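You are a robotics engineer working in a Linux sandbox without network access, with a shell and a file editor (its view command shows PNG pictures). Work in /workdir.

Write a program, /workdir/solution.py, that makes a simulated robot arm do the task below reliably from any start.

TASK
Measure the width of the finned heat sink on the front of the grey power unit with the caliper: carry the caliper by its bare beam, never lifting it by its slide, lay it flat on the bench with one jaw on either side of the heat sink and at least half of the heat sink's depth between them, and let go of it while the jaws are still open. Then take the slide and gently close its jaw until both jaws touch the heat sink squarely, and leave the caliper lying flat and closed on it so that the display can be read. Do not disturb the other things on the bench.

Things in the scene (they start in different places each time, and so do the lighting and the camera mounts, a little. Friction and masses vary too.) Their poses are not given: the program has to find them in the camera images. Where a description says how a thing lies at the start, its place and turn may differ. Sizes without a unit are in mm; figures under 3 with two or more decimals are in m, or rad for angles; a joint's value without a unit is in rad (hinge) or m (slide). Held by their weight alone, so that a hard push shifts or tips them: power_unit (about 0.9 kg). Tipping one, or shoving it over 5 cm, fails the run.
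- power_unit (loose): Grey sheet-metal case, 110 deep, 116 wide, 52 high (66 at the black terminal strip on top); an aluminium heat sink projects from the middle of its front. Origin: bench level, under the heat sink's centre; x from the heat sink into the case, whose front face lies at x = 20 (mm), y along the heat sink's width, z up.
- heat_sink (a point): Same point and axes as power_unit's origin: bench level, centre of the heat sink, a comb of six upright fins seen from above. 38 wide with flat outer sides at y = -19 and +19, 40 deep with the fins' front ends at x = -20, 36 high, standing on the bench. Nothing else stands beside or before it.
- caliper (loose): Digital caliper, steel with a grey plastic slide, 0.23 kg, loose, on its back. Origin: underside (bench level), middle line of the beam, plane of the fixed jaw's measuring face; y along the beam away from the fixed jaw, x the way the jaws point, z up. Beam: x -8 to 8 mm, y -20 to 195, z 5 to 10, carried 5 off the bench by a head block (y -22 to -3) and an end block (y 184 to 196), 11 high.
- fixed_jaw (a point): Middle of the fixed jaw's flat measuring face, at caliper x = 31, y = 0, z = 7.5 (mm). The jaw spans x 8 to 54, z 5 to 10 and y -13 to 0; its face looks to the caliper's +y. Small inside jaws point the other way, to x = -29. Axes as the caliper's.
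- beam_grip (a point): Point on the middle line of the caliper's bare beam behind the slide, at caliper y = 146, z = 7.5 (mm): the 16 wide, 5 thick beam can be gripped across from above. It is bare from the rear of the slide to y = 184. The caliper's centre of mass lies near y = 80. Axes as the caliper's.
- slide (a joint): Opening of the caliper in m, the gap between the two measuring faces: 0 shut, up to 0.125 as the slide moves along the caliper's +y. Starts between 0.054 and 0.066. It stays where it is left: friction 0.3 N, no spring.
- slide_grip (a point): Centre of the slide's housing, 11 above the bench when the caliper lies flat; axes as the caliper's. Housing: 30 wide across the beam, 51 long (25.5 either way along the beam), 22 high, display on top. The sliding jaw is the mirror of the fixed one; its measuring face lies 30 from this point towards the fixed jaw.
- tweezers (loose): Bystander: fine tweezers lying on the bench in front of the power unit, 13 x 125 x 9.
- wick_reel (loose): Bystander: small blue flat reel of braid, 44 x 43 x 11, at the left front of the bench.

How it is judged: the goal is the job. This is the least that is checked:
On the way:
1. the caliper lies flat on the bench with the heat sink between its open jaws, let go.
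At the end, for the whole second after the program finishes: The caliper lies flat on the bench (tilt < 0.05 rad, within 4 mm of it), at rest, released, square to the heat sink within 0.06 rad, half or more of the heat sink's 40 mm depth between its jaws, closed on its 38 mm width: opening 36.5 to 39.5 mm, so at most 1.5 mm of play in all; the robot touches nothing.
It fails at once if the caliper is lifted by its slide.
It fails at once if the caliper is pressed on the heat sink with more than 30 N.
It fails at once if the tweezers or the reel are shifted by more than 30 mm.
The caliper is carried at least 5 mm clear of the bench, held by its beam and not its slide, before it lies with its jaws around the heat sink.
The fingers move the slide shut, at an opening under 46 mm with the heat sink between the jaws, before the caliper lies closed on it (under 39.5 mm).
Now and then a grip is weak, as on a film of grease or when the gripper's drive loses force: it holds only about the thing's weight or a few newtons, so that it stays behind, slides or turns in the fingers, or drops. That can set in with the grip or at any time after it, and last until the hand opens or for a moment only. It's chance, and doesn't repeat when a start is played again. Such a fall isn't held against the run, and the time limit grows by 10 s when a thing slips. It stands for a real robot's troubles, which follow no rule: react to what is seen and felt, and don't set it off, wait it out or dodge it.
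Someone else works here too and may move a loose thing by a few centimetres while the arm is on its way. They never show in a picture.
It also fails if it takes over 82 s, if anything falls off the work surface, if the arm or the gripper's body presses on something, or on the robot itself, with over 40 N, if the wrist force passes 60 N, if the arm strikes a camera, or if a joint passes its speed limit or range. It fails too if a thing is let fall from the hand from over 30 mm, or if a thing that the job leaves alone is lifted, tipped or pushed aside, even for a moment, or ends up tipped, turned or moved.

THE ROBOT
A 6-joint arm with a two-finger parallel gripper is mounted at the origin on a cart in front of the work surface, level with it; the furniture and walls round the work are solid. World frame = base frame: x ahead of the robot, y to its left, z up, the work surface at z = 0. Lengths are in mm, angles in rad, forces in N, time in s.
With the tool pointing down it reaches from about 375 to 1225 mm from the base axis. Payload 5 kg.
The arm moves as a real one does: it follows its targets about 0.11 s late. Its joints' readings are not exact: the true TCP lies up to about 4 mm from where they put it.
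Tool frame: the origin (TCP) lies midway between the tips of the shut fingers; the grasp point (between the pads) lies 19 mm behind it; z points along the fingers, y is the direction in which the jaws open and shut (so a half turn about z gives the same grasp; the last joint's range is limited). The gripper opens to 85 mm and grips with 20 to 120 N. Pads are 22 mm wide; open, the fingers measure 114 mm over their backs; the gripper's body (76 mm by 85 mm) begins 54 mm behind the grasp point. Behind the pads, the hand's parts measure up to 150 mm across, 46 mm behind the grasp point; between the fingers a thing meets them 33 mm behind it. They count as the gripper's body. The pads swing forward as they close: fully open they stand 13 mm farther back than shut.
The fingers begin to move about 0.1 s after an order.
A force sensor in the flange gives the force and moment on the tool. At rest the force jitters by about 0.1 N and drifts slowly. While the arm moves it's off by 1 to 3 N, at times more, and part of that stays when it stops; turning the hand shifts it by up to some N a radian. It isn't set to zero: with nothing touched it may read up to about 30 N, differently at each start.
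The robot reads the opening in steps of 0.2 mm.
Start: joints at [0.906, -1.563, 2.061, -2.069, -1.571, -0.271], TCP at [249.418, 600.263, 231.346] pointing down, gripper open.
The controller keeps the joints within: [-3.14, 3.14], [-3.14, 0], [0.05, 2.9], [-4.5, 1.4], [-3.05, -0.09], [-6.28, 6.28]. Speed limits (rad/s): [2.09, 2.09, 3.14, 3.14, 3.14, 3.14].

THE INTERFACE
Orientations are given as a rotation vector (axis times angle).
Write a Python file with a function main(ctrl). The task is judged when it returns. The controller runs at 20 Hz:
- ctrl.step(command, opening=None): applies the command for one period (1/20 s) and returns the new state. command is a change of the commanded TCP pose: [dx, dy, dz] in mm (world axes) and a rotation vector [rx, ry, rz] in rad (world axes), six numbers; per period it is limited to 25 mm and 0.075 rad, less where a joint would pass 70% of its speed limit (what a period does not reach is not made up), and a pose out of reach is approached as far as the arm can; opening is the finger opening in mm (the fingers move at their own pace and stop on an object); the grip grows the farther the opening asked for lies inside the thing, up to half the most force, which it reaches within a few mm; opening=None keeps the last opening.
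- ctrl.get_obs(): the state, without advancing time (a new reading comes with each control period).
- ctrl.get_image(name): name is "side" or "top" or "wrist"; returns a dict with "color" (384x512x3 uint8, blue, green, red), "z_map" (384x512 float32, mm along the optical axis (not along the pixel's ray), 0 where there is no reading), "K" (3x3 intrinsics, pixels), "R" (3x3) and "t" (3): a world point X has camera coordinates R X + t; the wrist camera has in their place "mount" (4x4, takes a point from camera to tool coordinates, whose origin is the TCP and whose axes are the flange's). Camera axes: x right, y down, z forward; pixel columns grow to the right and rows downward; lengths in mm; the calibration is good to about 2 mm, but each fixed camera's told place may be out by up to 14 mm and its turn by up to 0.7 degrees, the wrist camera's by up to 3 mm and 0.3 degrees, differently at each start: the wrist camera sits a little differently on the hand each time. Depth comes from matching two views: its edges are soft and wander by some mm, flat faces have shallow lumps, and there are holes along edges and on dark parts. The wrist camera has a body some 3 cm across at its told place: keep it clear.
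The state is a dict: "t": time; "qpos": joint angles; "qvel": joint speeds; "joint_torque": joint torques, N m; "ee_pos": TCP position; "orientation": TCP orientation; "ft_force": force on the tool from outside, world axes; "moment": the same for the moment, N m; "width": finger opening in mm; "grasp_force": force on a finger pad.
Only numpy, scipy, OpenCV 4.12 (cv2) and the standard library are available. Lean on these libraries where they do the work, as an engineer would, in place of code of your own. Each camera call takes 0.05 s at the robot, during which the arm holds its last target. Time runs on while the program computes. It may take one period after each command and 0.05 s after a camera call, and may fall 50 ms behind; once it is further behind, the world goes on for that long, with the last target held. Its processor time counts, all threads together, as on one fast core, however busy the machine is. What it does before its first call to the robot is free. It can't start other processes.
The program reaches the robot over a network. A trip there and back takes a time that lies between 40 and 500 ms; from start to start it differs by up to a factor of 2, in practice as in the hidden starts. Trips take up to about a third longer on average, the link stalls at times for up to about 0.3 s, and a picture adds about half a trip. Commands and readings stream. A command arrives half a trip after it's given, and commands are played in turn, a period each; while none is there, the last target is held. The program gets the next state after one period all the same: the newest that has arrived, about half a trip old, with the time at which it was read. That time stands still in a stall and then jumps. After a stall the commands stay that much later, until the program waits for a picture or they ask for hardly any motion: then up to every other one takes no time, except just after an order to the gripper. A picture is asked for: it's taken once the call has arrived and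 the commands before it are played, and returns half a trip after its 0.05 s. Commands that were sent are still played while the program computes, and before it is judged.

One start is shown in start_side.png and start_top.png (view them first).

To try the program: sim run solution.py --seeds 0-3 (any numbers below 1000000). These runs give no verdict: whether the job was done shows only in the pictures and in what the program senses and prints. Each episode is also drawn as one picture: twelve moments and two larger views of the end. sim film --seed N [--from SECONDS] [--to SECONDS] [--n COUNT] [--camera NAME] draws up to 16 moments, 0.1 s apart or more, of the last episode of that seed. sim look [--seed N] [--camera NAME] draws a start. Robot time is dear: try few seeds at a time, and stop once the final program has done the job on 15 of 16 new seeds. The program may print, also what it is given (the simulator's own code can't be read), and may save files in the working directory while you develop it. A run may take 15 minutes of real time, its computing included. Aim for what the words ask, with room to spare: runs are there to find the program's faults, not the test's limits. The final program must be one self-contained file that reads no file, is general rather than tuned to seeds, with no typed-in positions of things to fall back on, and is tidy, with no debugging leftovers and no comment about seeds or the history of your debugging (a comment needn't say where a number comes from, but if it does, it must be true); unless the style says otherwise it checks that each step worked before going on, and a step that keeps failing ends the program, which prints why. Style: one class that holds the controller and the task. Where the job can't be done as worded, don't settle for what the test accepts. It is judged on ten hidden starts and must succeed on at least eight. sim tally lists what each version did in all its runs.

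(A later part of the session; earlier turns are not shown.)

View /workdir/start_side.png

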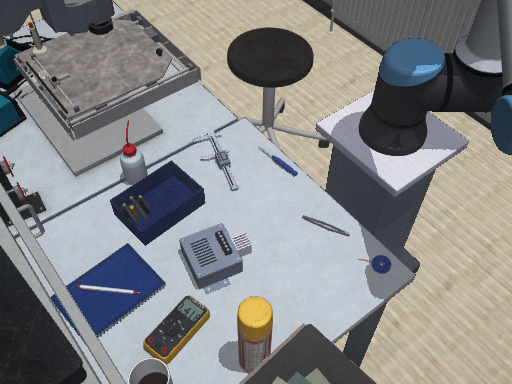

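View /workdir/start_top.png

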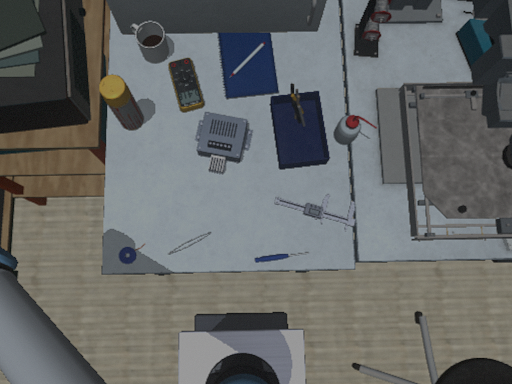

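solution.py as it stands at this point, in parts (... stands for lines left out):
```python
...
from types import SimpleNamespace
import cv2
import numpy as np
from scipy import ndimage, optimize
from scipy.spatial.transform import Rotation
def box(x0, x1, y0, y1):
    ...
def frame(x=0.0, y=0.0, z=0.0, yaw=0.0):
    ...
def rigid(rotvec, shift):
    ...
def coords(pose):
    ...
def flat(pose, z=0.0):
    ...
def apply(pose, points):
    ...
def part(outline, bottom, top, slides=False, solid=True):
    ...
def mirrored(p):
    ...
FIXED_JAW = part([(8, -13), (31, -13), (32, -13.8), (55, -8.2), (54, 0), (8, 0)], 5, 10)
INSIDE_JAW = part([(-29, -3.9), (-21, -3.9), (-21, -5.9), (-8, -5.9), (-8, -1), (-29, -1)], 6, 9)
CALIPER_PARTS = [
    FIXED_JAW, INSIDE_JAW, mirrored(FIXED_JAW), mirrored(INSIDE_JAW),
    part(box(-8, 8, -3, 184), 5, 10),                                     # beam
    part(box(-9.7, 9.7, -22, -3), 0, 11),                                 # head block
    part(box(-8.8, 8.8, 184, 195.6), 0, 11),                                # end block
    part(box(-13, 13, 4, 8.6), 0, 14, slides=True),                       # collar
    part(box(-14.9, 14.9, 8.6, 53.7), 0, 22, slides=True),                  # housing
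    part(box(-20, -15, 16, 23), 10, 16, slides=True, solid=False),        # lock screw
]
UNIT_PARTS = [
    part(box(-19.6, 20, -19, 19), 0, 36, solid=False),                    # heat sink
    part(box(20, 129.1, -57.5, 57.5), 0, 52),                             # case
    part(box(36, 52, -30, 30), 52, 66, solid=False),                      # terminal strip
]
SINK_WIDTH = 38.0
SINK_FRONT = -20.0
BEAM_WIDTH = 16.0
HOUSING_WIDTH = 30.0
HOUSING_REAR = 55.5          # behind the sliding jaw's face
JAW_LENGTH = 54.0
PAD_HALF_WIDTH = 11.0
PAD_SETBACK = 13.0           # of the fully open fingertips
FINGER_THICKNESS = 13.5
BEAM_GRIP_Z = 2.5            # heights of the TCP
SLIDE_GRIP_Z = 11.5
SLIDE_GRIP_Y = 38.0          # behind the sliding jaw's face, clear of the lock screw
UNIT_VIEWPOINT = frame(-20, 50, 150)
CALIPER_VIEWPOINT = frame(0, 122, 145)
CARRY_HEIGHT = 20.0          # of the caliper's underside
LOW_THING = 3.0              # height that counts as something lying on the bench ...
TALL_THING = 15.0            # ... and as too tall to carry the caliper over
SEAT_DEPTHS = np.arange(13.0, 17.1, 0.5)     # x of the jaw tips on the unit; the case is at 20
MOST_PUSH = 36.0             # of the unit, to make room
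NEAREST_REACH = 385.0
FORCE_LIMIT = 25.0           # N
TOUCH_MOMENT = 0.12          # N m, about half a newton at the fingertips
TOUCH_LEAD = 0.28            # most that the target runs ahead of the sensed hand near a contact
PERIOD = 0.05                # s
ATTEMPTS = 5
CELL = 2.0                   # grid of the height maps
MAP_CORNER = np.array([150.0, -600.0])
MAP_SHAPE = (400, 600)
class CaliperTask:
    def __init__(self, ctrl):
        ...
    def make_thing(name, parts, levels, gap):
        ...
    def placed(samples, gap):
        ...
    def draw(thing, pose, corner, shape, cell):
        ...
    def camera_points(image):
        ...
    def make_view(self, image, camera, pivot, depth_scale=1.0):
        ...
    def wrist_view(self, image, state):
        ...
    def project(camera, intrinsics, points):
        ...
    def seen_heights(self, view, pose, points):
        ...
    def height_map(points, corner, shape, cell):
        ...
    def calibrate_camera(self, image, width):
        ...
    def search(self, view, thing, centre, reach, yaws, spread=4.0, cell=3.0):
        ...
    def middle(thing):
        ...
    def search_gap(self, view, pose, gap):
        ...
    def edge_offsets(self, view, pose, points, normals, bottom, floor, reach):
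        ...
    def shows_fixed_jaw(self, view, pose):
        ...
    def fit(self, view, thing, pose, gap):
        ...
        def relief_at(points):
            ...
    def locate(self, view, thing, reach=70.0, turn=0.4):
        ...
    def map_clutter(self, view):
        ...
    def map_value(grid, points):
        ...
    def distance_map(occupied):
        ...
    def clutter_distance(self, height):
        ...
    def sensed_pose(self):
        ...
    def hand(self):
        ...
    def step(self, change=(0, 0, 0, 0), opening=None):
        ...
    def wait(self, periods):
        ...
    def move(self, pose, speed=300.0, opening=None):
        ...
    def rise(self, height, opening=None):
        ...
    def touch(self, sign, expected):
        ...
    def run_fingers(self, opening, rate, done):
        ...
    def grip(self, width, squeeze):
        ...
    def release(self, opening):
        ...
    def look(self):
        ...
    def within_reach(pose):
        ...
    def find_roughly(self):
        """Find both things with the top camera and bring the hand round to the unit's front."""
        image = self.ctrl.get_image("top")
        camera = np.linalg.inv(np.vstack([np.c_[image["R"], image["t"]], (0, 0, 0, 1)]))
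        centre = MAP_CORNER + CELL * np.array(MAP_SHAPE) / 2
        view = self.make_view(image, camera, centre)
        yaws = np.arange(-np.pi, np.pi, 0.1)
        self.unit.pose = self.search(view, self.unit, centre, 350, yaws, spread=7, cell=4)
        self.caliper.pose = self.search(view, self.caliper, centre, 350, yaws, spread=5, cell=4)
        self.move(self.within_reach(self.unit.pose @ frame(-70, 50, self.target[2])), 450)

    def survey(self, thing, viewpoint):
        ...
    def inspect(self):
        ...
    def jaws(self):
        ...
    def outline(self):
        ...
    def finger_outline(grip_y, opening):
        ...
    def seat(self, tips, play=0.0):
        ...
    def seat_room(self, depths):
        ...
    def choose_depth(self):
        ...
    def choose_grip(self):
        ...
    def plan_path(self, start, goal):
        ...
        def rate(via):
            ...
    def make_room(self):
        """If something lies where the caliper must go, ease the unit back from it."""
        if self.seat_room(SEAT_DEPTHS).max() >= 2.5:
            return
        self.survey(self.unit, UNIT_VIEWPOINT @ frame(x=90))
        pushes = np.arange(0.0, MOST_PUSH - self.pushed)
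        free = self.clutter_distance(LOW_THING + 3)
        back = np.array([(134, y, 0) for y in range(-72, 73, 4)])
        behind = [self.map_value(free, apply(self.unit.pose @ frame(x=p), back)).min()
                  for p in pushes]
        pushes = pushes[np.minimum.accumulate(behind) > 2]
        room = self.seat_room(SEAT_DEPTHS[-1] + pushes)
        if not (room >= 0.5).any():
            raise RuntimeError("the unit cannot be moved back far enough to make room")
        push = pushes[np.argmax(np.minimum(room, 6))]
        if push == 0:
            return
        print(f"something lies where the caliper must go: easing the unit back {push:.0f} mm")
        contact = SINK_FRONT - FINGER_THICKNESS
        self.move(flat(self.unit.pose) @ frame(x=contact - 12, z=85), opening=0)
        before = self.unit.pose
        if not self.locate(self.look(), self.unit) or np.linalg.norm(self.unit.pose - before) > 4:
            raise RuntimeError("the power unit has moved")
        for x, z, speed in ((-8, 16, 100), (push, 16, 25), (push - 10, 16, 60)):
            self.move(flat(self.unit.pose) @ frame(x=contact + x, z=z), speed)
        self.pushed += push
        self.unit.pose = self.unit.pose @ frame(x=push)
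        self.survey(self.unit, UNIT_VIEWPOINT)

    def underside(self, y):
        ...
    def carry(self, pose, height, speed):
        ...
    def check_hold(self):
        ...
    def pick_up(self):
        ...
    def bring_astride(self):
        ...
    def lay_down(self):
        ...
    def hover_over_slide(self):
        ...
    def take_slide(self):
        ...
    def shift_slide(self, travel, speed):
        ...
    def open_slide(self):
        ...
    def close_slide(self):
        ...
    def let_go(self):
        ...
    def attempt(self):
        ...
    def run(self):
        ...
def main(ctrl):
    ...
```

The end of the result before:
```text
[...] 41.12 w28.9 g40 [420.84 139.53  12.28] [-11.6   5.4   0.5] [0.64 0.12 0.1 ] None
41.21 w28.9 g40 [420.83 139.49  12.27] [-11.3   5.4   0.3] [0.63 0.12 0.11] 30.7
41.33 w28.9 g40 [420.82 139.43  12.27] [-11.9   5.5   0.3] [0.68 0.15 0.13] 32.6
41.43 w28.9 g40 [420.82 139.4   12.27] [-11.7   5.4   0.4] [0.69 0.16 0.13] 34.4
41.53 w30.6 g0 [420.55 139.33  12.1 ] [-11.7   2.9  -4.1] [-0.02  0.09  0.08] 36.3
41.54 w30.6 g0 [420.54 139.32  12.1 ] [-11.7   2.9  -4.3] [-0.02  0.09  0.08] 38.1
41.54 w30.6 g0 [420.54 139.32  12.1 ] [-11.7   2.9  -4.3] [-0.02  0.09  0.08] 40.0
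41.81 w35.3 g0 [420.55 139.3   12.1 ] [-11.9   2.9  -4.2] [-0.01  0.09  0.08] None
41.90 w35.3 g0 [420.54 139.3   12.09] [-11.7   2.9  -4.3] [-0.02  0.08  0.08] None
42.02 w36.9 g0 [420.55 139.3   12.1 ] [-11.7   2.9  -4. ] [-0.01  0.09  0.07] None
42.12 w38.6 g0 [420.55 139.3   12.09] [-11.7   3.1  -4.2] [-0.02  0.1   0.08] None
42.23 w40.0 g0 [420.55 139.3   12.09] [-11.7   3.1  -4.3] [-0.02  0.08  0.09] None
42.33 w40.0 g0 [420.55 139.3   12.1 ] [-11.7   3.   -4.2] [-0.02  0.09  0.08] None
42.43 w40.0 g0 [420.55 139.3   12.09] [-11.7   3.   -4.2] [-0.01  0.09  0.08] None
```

```bash
cd /workdir; sed -i 's/^UNIT_VIEWPOINT = .*/UNIT_VIEWPOINT = frame(-30, 35, 160)/; s/UNIT_VIEWPOINT @ frame(x=90)/UNIT_VIEWPOINT @ frame(x=85, z=45)/; s/frame(-70, 50, self.target\[2\])/frame(-70, 35, self.target[2])/' solution.py; cat solution.py tail.py > dev.py; sim run dev.py --seeds 1,8,11,12,20,32,41,44 > o.txt; cut -c1-150 o.txt
```

```text
seed 1: stopped at 82.00 s: out of time (82.0 s, 1.72 s of it while the program computed)
  peaks (forces smoothed over 0.04 s; joint_speed as a share of its limit): {'wrist_N': 44.85, 'joint_speed': 0.33}
  printed:
    t5.8 im1 survey      powe [439.029 221.676   0.      0.222] bz1.10
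    t8.3 im2 survey      cali [ 423.128 -159.838    0.135   -0.292] s60.54 tilt[-0.001 -0.001] w85.5 g0
    t10.7 im3 survey      powe [439.434 221.391  -0.      0.219] bz1.39
    something lies where the caliper must go: easing the unit back 9 mm
    t12.4 im4 make_room   powe [439.026 221.413  -0.      0.216] bz1.00
    t16.9 im5 survey      powe [447.57  223.286   0.      0.22 ] bz1.22
      grip 157.0 room [4.6   5.394]
    t19.6 im6 pick_up     cali [ 423.116 -159.715    0.259   -0.291] s60.54 tilt[-0.002 -0.001] w32.0 g0
    t22.8 im7 pick_up     cali [ 422.827 -159.308   16.642   -0.294] s60.54 tilt[-0.006  0.018] w13.8 g59
      path [([403.4, -39.5, 0.0, -0.1], True), ([374.5, 146.5, 0.0, 0.2], False)]
    t24.9 im8 bring_astri cali [403.668 -39.542  17.161  -0.086] s60.54 tilt[-0.005  0.018] w13.8 g59
    t27.6 im9 bring_astri cali [374.765 146.645  17.212   0.221] s60.54 tilt[-0.004  0.018] w13.8 g59
    t27.6 im9 bring_astri powe [447.75  224.211   0.      0.221] bz0.75 fix40.84 sl-18.30 tips-34.2 turn0.0004
    t30.3 im10 lay_down    cali [416.317 194.137   1.853   0.219] s60.54 tilt[-0.008  0.018] w13.8 g59
    t30.3 im10 attempt     powe [448.031 224.534  -0.      0.234] bz0.80 fix3.91 sl18.63 tips16.2 turn-0.0150
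      touch 1 expected 3.91 got 4.12 in 2.7s
    t36.2 im11 inspect     cali [415.604 197.569   0.032   0.22 ] s60.57 tilt[0. 0.] w42.0 g0
    t36.2 im11 inspect     powe [447.707 224.06   -0.      0.213] bz0.90 fix-0.14 sl22.71 tips17.0 turn0.0065
    t40.1 im12 inspect     cali  NO FIT
    t40.1 im12 inspect     cali  NO FIT
    attempt 1 failed: lost sight of the caliper
    t43.6 im13 survey      powe [447.474 223.635  -0.      0.216] bz1.20 fix-0.50 sl3.36 tips17.3 turn0.0036
    t44.8 im14 survey      cali  NO FIT
    t44.8 im14 survey      cali [420.164 178.065   0.036   0.218] s61.28 tilt[0.001 0.   ] w40.0 g0
      grip 169.8 room [3. 5.]
    t46.4 im15 pick_up     cali [419.662 178.199   0.335   0.215] s61.28 tilt[-0.009 -0.002] w32.0 g0
    t49.7 im16 pick_up     cali [419.304 178.32   16.177   0.213] s61.28 tilt[-0.009  0.019] w13.8 g59
    t51.4 im17 lay_down    cali [414.218 193.276   1.745   0.216] s61.28 tilt[-0.008  0.021] w13.8 g59
    t51.4 im17 attempt     powe  NO FIT
    attempt 2 failed: the power unit has moved
    t55.3 im18 survey      powe [447.547 223.062  -0.      0.219] bz1.41 fix2.94 sl20.33 tips15.0 turn-0.0026
    t56.5 im19 survey      cali [414.869 193.539   0.076   0.218] s60.62 tilt[ 0.    -0.001] w26.0 g0
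      grip 165.1 room [3.394 5.   ]
    t58.1 im20 pick_up     cali [414.421 193.851   0.264   0.218] s60.62 tilt[-0.008 -0.001] w32.0 g0
    t61.3 im21 pick_up     cali [414.339 193.975  16.093   0.217] s60.62 tilt[-0.001  0.021] w13.8 g59
    t62.7 im22 lay_down    cali [414.114 192.615   2.09    0.218] s60.62 tilt[-0.009  0.02 ] w13.8 g59
    t62.7 im22 attempt     powe [447.541 224.655  -0.      0.221] bz0.79 fix5.19 sl17.42 tips14.4 turn-0.0031
      touch 1 expected 5.20 got 5.38 in 2.9s
    t69.1 im23 inspect     cali [413.357 197.252  -0.016   0.221] s60.53 tilt[0.001 0.001] w42.0 g0
    t69.1 im23 inspect     powe [447.691 224.096  -0.      0.216] bz0.91 fix-0.32 sl22.84 tips14.7 turn0.0047
    t73.0 im24 inspect     cali  NO FIT
    t73.0 im24 inspect     cali  NO FIT
    attempt 3 failed: lost sight of the caliper
    t76.2 im25 survey      powe [447.481 223.819   0.      0.216] bz1.20 fix-0.55 sl3.23 tips15.0 turn0.0043
    t77.5 im26 survey      cali  NO FIT
    t77.5 im26 survey      cali [417.909 177.709   0.086   0.217] s61.07 tilt[-0.002 -0.   ] w40.0 g0
      grip 133.6 room [3. 5.]
    t79.0 im27 pick_up     cali [417.825 177.611   0.072   0.218] s61.07 tilt[-0.005  0.   ] w32.0 g0
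seed 8: ran (46.51 s, 1.31 s of it while the program computed)
  peaks (forces smoothed over 0.04 s; joint_speed as a share of its limit): {'wrist_N': 8.1, 'joint_speed': 0.34}; upsets: ['caliper was moved 16 mm a
  printed:
    t5.9 im1 survey      powe [453.748 105.158  -0.      0.133] bz0.90
    t8.1 im2 survey      cali [ 428.889 -210.561    0.128   -0.515] s55.32 tilt[-0.002 -0.   ] w85.5 g0
    t10.5 im3 survey      powe [453.57  105.568  -0.      0.136] bz1.26
    something lies where the caliper must go: easing the unit back 11 mm
    t12.2 im4 make_room   powe [453.594 104.805  -0.      0.134] bz0.66
    t16.8 im5 survey      powe [463.411 106.565  -0.      0.133] bz1.12
      grip 127.8 room [3. 7.]
    t19.4 im6 pick_up     cali [ 429.314 -210.578    0.117   -0.514] s55.32 tilt[-0.003 -0.   ] w32.0 g0
    t22.8 im7 pick_up     cali [ 428.925 -210.182   18.145   -0.515] s55.32 tilt[-0.003  0.01 ] w13.8 g59
      path [([377.3, -156.9, 0.0, -0.4], False), ([379.3, -94.5, 0.0, -0.2], True), ([384.0, 36.4, 0.0, 0.1], False)]
    t25.1 im8 bring_astri cali [379.397 -94.569  18.761  -0.189] s55.32 tilt[-0.006  0.011] w13.8 g59
    t27.2 im9 bring_astri cali [383.918  36.354  18.626   0.132] s55.32 tilt[-0.005  0.011] w13.8 g59
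    t27.2 im9 bring_astri powe [463.882 106.858  -0.      0.139] bz0.55 fix40.12 sl-22.80 tips-34.9 turn-0.0072
    t30.0 im10 lay_down    cali [430.411  79.544   1.655   0.139] s55.32 tilt[-0.005  0.012] w13.8 g59
    t30.0 im10 attempt     powe [463.869 107.366  -0.      0.137] bz0.51 fix3.99 sl13.33 tips17.1 turn0.0019
      touch 1 expected 4.00 got 4.19 in 2.7s
    t35.8 im11 inspect     cali [429.678  83.178   0.03    0.138] s55.36 tilt[-0.001  0.   ] w42.0 g0
    t35.8 im11 inspect     powe [463.763 106.802  -0.      0.134] bz0.71 fix-0.28 sl17.64 tips17.1 turn0.0041
    t39.3 im12 inspect     cali [429.737  83.148   0.035   0.137] s40.72 tilt[-0.004  0.001] w28.9 g40
    t39.3 im12 inspect     powe [463.941 106.828  -0.001   0.129] bz0.51 fix-0.21 sl2.93 tips17.1 turn0.0075
      touch -1 expected 2.93 got 2.94 in 2.2s
    t43.8 im13 inspect     cali [429.25   83.011   0.012   0.136] s37.99 tilt[-0.     0.001] w40.0 g0
    t43.8 im13 inspect     powe [463.695 106.707  -0.001   0.127] bz0.84 fix-0.21 sl0.20 tips16.8 turn0.0089
    the caliper is closed on the heat sink; opening 38.0 mm
    mount [1.039 0.574 1.8  ] tag 38853
seed 11: ran (58.33 s, 1.44 s of it while the program computed)
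  peaks (forces smoothed over 0.04 s; joint_speed as a share of its limit): {'wrist_N': 7.87, 'joint_speed': 0.31}
  printed:
    t6.2 im1 survey      powe [418.361 181.263   0.     -0.245] bz0.01
    t8.5 im2 survey      cali [ 397.917 -145.951    0.111   -0.673] s65.39 tilt[-0.001 -0.   ] w85.5 g0
    t10.7 im3 survey      powe [417.777 181.391   0.     -0.244] bz1.61
    something lies where the caliper must go: easing the unit back 20 mm
    t12.3 im4 make_room   powe [417.913 180.957   0.     -0.244] bz1.11
    t17.4 im5 survey      powe [436.225 176.499   0.     -0.245] bz1.36
      grip 137.9 room [3.    7.394]
    t20.0 im6 pick_up     cali [ 398.328 -145.882    0.097   -0.673] s65.39 tilt[-0.005 -0.   ] w32.0 g0
    t23.1 im7 pick_up     cali [ 398.14  -145.59    17.803   -0.674] s65.39 tilt[-0.006  0.012] w13.8 g59
    attempt 1 failed: there is no free way to the heat sink
    t28.0 im8 survey      powe [436.249 176.494  -0.     -0.241] bz1.39
    t30.1 im9 survey      cali [ 397.571 -145.455    0.094   -0.674] s65.28 tilt[-0.004 -0.001] w26.0 g0
      grip 137.8 room [5. 9.]
    t31.6 im10 pick_up     cali [ 398.129 -145.542    0.139   -0.672] s65.28 tilt[-0.001 -0.   ] w32.0 g0
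    t34.7 im11 pick_up     cali [ 397.913 -145.198   17.706   -0.673] s65.28 tilt[-0.005  0.013] w13.8 g59
      path [([372.7, -96.8, 0.0, -0.5], True), ([324.4, 4.3, 0.0, -0.2], False), ([336.7, 140.2, 0.0, -0.2], False)]
    t36.2 im12 bring_astri cali [372.718 -96.851  18.163  -0.529] s65.28 tilt[-0.004  0.014] w13.8 g59
    t39.4 im13 bring_astri cali [336.76  140.176  18.154  -0.242] s65.28 tilt[-0.004  0.013] w13.8 g59
    t39.4 im13 bring_astri powe [436.919 177.232   0.     -0.24 ] bz0.77 fix40.97 sl-13.69 tips-34.5 turn-0.0018
    t42.1 im14 lay_down    cali [394.131 164.558   1.661  -0.24 ] s65.28 tilt[-0.005  0.013] w13.8 g59
    t42.1 im14 attempt     powe [437.193 177.102  -0.     -0.239] bz0.83 fix3.50 sl23.78 tips15.2 turn-0.0006
      touch 1 expected 3.50 got 3.84 in 2.5s
    t47.5 im15 inspect     cali [394.908 167.937   0.068  -0.239] s65.29 tilt[-0.006  0.   ] w42.0 g0
    t47.5 im15 inspect     powe [436.885 176.84   -0.     -0.242] bz1.00 fix-0.41 sl27.70 tips15.4 turn0.0033
    t51.5 im16 inspect     cali [394.873 167.617   0.055  -0.24 ] s41.01 tilt[-0.003  0.001] w28.9 g40
    t51.5 im16 inspect     powe [437.031 176.805  -0.     -0.248] bz0.73 fix-0.04 sl3.05 tips15.4 turn0.0081
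      touch -1 expected 3.05 got 3.21 in 2.1s
    t55.6 im17 inspect     cali [394.419 167.263   0.091  -0.239] s38.28 tilt[-0.003  0.   ] w40.0 g0
    t55.6 im17 inspect     powe [436.707 176.613  -0.     -0.246] bz1.14 fix0.10 sl0.18 tips15.3 turn0.0068
    the caliper is closed on the heat sink; opening 38.3 mm
    mount [ 2.682 -1.314  0.1  ] tag 97903
seed 12: stopped at 92.01 s: out of time (92.01 s, 1.55 s of it while the program computed)
  peaks (forces smoothed over 0.04 s; joint_speed as a share of its limit): {'wrist_N': 8.05, 'joint_speed': 0.3}
  printed:
    t6.1 im1 survey      powe [471.838 250.179  -0.     -0.167] bz0.81
    t9.2 im2 survey      cali [ 459.876 -223.751    0.035   -0.374] s65.30 tilt[-0.001  0.   ] w85.5 g0
    t12.1 im3 survey      powe [471.957 250.305   0.     -0.17 ] bz0.97
    something lies where the caliper must go: easing the unit back 18 mm
    t13.8 im4 make_room   powe [471.516 249.95    0.001  -0.17 ] bz0.68
    t18.9 im5 survey      powe [489.521 246.731   0.001  -0.169] bz0.84
      grip 137.8 room [1.8   5.394]
    t22.3 im6 pick_up     cali [ 459.726 -223.609    0.267   -0.373] s65.30 tilt[-0.002 -0.001] w32.0 g0
    t25.6 im7 pick_up     cali [ 459.56  -223.292   17.048   -0.376] s65.30 tilt[0.    0.018] w13.8 g59
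      path [([396.8, 15.2, 0.0, -0.2], True), ([374.1, 102.3, 0.0, -0.2], False), ([392.9, 203.4, 0.0, -0.2], False)]
    t28.9 im8 bring_astri cali [396.93   15.033  17.885  -0.222] s65.30 tilt[-0.001  0.016] w13.8 g59
    t31.4 im9 bring_astri cali [392.743 203.288  17.752  -0.17 ] s65.30 tilt[-0.006  0.015] w13.8 g59
    t31.4 im9 bring_astri powe [489.279 247.589   0.001  -0.163] bz0.56 fix40.80 sl-13.50 tips-34.0 turn-0.0069
    t34.2 im10 lay_down    cali [449.122 231.48    1.623  -0.162] s65.30 tilt[-0.008  0.016] w13.8 g59
    t34.2 im10 attempt     powe [489.209 247.424   0.001  -0.162] bz0.67 fix3.31 sl23.98 tips17.1 turn0.0002
      touch 1 expected 3.31 got 3.31 in 2.1s
    t39.5 im11 inspect     cali [449.753 234.426   0.025  -0.162] s65.19 tilt[-0.006  0.001] w42.0 g0
    t39.5 im11 inspect     powe [489.163 247.16    0.001  -0.17 ] bz0.73 fix-0.08 sl27.28 tips17.4 turn0.0078
    t43.7 im12 inspect     cali  NO FIT
    t43.7 im12 inspect     cali [445.655 210.151  -0.035  -0.165] s66.00 tilt[-0.007  0.001] w28.9 g40
    t43.7 im12 inspect     powe [489.142 247.175   0.001  -0.175] bz0.63 fix24.65 sl3.35 tips17.7 turn0.0102
    attempt 1 failed: the slide did not follow the fingers, or the beam went with it
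    t47.3 im13 survey      powe [489.685 246.943   0.001  -0.171] bz0.88 fix24.51 sl3.49 tips16.9 turn0.0065
    t48.5 im14 survey      cali [446.023 210.48    0.131  -0.164] s65.06 tilt[-0.007 -0.001] w40.0 g0
      grip 137.6 room [3.    6.194]
    t50.0 im15 pick_up     cali [445.566 210.91    0.108  -0.167] s65.06 tilt[-0.006 -0.   ] w32.0 g0
    t53.3 im16 pick_up     cali [445.238 212.077   9.124  -0.171] s65.06 tilt[-0.005  0.07 ] w13.5 g59
    attempt 2 failed: the caliper slipped in the fingers
    t57.6 im17 survey      powe [489.567 246.934   0.001  -0.172] bz0.86 fix23.82 sl3.24 tips16.8 turn0.0049
    t58.9 im18 survey      cali [445.83  211.037   0.023  -0.17 ] s64.85 tilt[-0.003  0.   ] w26.0 g0
      grip 137.3 room [3.    6.194]
    t60.4 im19 pick_up     cali [445.448 211.474   0.044  -0.17 ] s64.85 tilt[-0.005  0.   ] w32.0 g0
    t63.7 im20 pick_up     cali [444.911 211.517  17.389  -0.173] s64.85 tilt[-0.007  0.016] w13.8 g59
    t65.5 im21 lay_down    cali [449.356 231.073   1.732  -0.17 ] s64.85 tilt[-0.006  0.016] w13.8 g59
    t65.5 im21 attempt     powe [488.962 247.675   0.001  -0.167] bz0.68 fix4.18 sl22.67 tips17.7 turn-0.0031
      touch 1 expected 4.17 got 4.37 in 2.8s
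    t71.5 im22 inspect     cali [450.249 234.744   0.024  -0.172] s65.06 tilt[-0.004  0.001] w42.0 g0
    t71.5 im22 inspect     powe [489.194 247.28    0.001  -0.169] bz0.73 fix0.02 sl27.04 tips17.8 turn-0.0024
    t75.8 im23 inspect     cali  NO FIT
    t75.8 im23 inspect     cali [446.059 210.628  -0.114  -0.174] s66.00 tilt[-0.004  0.002] w28.9 g40
    t75.8 im23 inspect     powe [489.154 247.292   0.001  -0.176] bz0.62 fix24.58 sl3.42 tips18.0 turn0.0016
    attempt 3 failed: the slide did not follow the fingers, or the beam went with it
    t79.2 im24 survey      powe [489.347 246.898   0.     -0.173] bz0.89 fix24.22 sl3.78 tips17.6 turn-0.0010
    t80.3 im25 survey      cali [446.597 210.95    0.072  -0.171] s65.14 tilt[-0.004 -0.   ] w40.0 g0
      grip 137.6 room [3.    6.194]
    t81.8 im26 pick_up     cali [446.16  211.131   0.052  -0.174] s65.14 tilt[-0.003  0.001] w32.0 g0
    t85.2 im27 pick_up     cali [445.704 211.28   17.042  -0.177] s65.14 tilt[-0.005  0.018] w13.8 g59
    t87.0 im28 lay_down    cali [448.955 231.095   1.882  -0.173] s65.14 tilt[-0.005  0.018] w13.8 g59
    t87.0 im28 attempt     powe [489.109 247.666   0.     -0.165] bz0.64 fix4.37 sl22.76 tips17.2 turn-0.0078
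      touch 1 expected 4.36 got 4.34 in 2.5s
seed 20: ran (35.24 s, 1.19 s of it while the program computed)
  peaks (forces smoothed over 0.04 s; joint_speed as a share of its limit): {'wrist_N': 8.62, 'joint_speed': 0.29}; upsets: ['caliper was moved 26 mm 
  printed:
    t6.0 im1 survey      powe [616.582  25.338  -0.      0.001] bz1.50
    t8.2 im2 survey      cali [ 406.531 -270.081    0.036   -0.109] s62.31 tilt[-0.001  0.   ] w85.5 g0
      grip 134.8 room [63.357 60.169]
    t9.8 im3 pick_up     cali [ 406.483 -269.816    0.262   -0.11 ] s62.31 tilt[-0.001 -0.002] w32.0 g0
    t13.0 im4 pick_up     cali [ 406.306 -269.633   17.564   -0.111] s62.31 tilt[-0.003  0.015] w13.5 g59
      path [([528.7, -33.8, 0.0, 0.0], False)]
    t16.2 im5 bring_astri cali [528.732 -33.842  17.897   0.003] s62.31 tilt[-0.006  0.014] w13.5 g59
    t16.2 im5 bring_astri powe [615.961  25.526  -0.      0.002] bz1.26 fix40.25 sl-15.94 tips-33.3 turn0.0003
    t19.0 im6 lay_down    cali [574.872   2.922   1.866   0.001] s62.31 tilt[-0.008  0.014] w13.5 g59
    t19.0 im6 attempt     powe [616.137  25.882  -0.      0.005] bz1.31 fix3.99 sl20.32 tips12.7 turn-0.0040
      touch 1 expected 4.00 got 4.14 in 2.5s
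    t24.5 im7 inspect     cali [574.989   6.518   0.143   0.001] s62.31 tilt[-0.004 -0.001] w42.0 g0
    t24.5 im7 inspect     powe [616.073  25.483  -0.      0.   ] bz1.55 fix-0.09 sl24.40 tips12.9 turn0.0010
    t28.4 im8 inspect     cali [575.267   6.543   0.006   0.   ] s41.08 tilt[-0.005  0.001] w28.9 g39
    t28.4 im8 inspect     powe [616.077  25.427  -0.     -0.001] bz1.29 fix-0.12 sl3.19 tips13.2 turn0.0010
      touch -1 expected 3.19 got 3.17 in 2.1s
    t32.5 im9 inspect     cali [575.388   6.435   0.089   0.003] s38.22 tilt[-0.001  0.   ] w40.0 g0
    t32.5 im9 inspect     powe [616.231  25.304  -0.001   0.001] bz1.48 fix-0.26 sl0.47 tips13.2 turn0.0026
    the caliper is closed on the heat sink; opening 38.2 mm
    mount [ 0.179 -0.734  2.   ] tag 83323
seed 32: ran (41.39 s, 1.41 s of it while the program computed)
  peaks (forces smoothed over 0.04 s; joint_speed as a share of its limit): {'wrist_N': 7.0, 'joint_speed': 0.29}
  printed:
    t6.1 im1 survey      powe [606.559 156.824   0.     -0.099] bz1.16
    t8.9 im2 survey      cali  NO FIT
    t10.4 im3 survey      cali [ 422.41  -244.911    0.007   -0.217] s64.10 tilt[-0.    -0.001] w85.5 g0
    t12.0 im4 survey      cali [ 422.598 -245.069    0.17    -0.215] s64.25 tilt[-0.006 -0.001] w85.5 g0
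      grip 136.8 room [46.557 43.369]
    t13.6 im5 pick_up     cali [ 422.249 -244.652    0.17    -0.218] s64.25 tilt[-0.004 -0.   ] w32.0 g0
    t17.0 im6 pick_up     cali [ 421.864 -244.437   17.198   -0.221] s64.25 tilt[-0.006  0.017] w13.8 g59
      path [([513.2, 106.8, 0.0, -0.1], False)]
    t21.2 im7 bring_astri cali [513.268 106.697  17.627  -0.099] s64.25 tilt[-0.005  0.015] w13.8 g59
    t21.2 im7 bring_astri powe [605.867 156.867   0.     -0.098] bz0.60 fix40.14 sl-13.89 tips-33.2 turn-0.0001
    t24.0 im8 lay_down    cali [562.741 138.515   1.759  -0.099] s64.25 tilt[-0.003  0.015] w13.8 g59
    t24.0 im8 attempt     powe [605.863 157.208   0.     -0.097] bz0.71 fix3.96 sl22.29 tips12.9 turn-0.0019
      touch 1 expected 3.96 got 4.02 in 2.6s
    t29.9 im9 inspect     cali [563.352 142.023   0.006  -0.1  ] s64.31 tilt[0.001 0.001] w42.0 g0
    t29.9 im9 inspect     powe [605.918 156.771   0.     -0.1  ] bz0.78 fix-0.07 sl26.38 tips13.1 turn0.0002
    t34.0 im10 inspect     cali [563.514 142.193   0.104  -0.102] s40.73 tilt[-0.003 -0.   ] w28.9 g40
    t34.0 im10 inspect     powe [605.946 156.893   0.     -0.104] bz0.65 fix-0.03 sl2.76 tips13.3 turn0.0011
      touch -1 expected 2.76 got 2.88 in 2.4s
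    t38.6 im11 inspect     cali [563.561 141.936   0.065  -0.102] s38.48 tilt[-0.007  0.   ] w40.0 g0
    t38.6 im11 inspect     powe [606.343 156.568   0.     -0.101] bz0.69 fix-0.08 sl0.56 tips13.0 turn-0.0013
    the caliper is closed on the heat sink; opening 38.5 mm
    mount [ 0.103 -0.29   2.4  ] tag 18221
seed 41: ran (41.47 s, 1.93 s of it while the program computed)
  peaks (forces smoothed over 0.04 s; joint_speed as a share of its limit): {'wrist_N': 2.8, 'joint_speed': 0.35}; upsets: ['caliper was moved 15 mm a
  printed:
    t6.1 im1 survey      powe [478.841 140.871  -0.      0.156] bz1.09
    t8.2 im2 survey      cali [ 437.909 -194.66    -0.01     0.101] s60.00 tilt[-0.003  0.001] w85.5 g0
    t9.6 im3 survey      cali [ 438.193 -193.093    0.052    0.104] s58.03 tilt[0.001 0.001] w85.5 g0
    t12.1 im4 survey      powe [478.93  141.082   0.      0.156] bz1.14
    attempt 1 failed: the unit cannot be moved back far enough to make room
    t14.2 im5 survey      powe [479.042 140.763   0.      0.154] bz0.56
    t16.4 im6 survey      cali [ 438.141 -193.132    0.043    0.104] s58.08 tilt[-0.  0.] w85.5 g0
    t18.8 im7 survey      powe [478.899 141.309   0.      0.155] bz1.84
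    attempt 2 failed: the unit cannot be moved back far enough to make room
    t20.9 im8 survey      powe [478.491 140.817   0.      0.157] bz1.48
    t23.2 im9 survey      cali [ 438.228 -193.387    0.088    0.104] s58.16 tilt[-0.003 -0.001] w85.5 g0
    t25.5 im10 survey      powe [479.066 141.249  -0.      0.155] bz1.63
    attempt 3 failed: the unit cannot be moved back far enough to make room
    t27.6 im11 survey      powe [478.47  140.984  -0.      0.155] bz1.65
    t29.9 im12 survey      cali [ 438.061 -193.26    -0.029    0.102] s58.05 tilt[0.001 0.001] w85.5 g0
    t32.3 im13 survey      powe [479.045 141.422  -0.001   0.154] bz1.93
    attempt 4 failed: the unit cannot be moved back far enough to make room
    t34.5 im14 survey      powe [478.738 140.815  -0.001   0.157] bz1.26
    t36.7 im15 survey      cali [ 438.281 -193.283    0.037    0.104] s58.23 tilt[-0.001  0.   ] w85.5 g0
    t39.2 im16 survey      powe [478.949 141.165  -0.001   0.154] bz1.62
    attempt 5 failed: the unit cannot be moved back far enough to make room
    giving up after 5 attempts
    mount [-1.135 -0.323  3.   ] tag 4457
seed 44: ran (36.18 s, 1.9 s of it while the program computed)
  peaks (forces smoothed over 0.04 s; joint_speed as a share of its limit): {'wrist_N': 2.13, 'joint_speed': 0.27}
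  printed:
    t5.8 im1 survey      powe [444.524 139.482  -0.      0.228] bz1.31
    t7.9 im2 survey      cali [ 466.491 -142.907    0.068   -0.383] s62.69 tilt[-0.  0.] w85.5 g0
    t10.0 im3 survey      powe [444.716 140.264  -0.      0.225] bz1.58
    attempt 1 failed: the unit cannot be moved back far enough to make room
    t11.9 im4 survey      powe [444.453 139.531  -0.      0.227] bz0.94
    t14.0 im5 survey      cali [ 466.795 -142.813    0.06    -0.38 ] s62.48 tilt[-0.002  0.001] w85.5 g0
    t16.1 im6 survey      powe [444.764 140.204  -0.      0.224] bz1.49
    attempt 2 failed: the unit cannot be moved back far enough to make room
    t18.0 im7 survey      powe [444.597 139.601   0.      0.228] bz0.90
    t20.0 im8 survey      cali [ 466.909 -142.647    0.003   -0.381] s62.21 tilt[ 0.003 -0.   ] w85.5 g0
    t22.1 im9 survey      powe [444.659 140.627   0.      0.222] bz1.58
    attempt 3 failed: the unit cannot be moved back far enough to make room
    t24.0 im10 survey      powe [444.417 139.374   0.      0.229] bz1.06
    t26.0 im11 survey      cali [ 466.665 -142.615    0.001   -0.381] s62.25 tilt[ 0.001 -0.   ] w85.5 g0
    t28.0 im12 survey      powe [444.66  140.543   0.      0.223] bz1.47
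    attempt 4 failed: the unit cannot be moved back far enough to make room
    t29.9 im13 survey      powe [444.371 139.563   0.      0.227] bz1.23
    t32.0 im14 survey      cali [ 466.85  -142.633    0.017   -0.382] s62.34 tilt[-0.  0.] w85.5 g0
    t34.0 im15 survey      powe [444.62  140.566  -0.      0.225] bz1.96
    attempt 5 failed: the unit cannot be moved back far enough to make room
    giving up after 5 attempts
    mount [0.244 1.444 2.9  ] tag 18419
seed 1 drawn, picture: /workdir/pics/film_18_1.png
seed 8 drawn, picture: /workdir/pics/film_18_8.png
seed 11 drawn, picture: /workdir/pics/film_18_11.png
seed 12 drawn, picture: /workdir/pics/film_18_12.png
seed 20 drawn, picture: /workdir/pics/film_18_20.png
seed 32 drawn, picture: /workdir/pics/film_18_32.png
seed 41 drawn, picture: /workdir/pics/film_18_41.png
seed 44 drawn, picture: /workdir/pics/film_18_44.png
8 run
```

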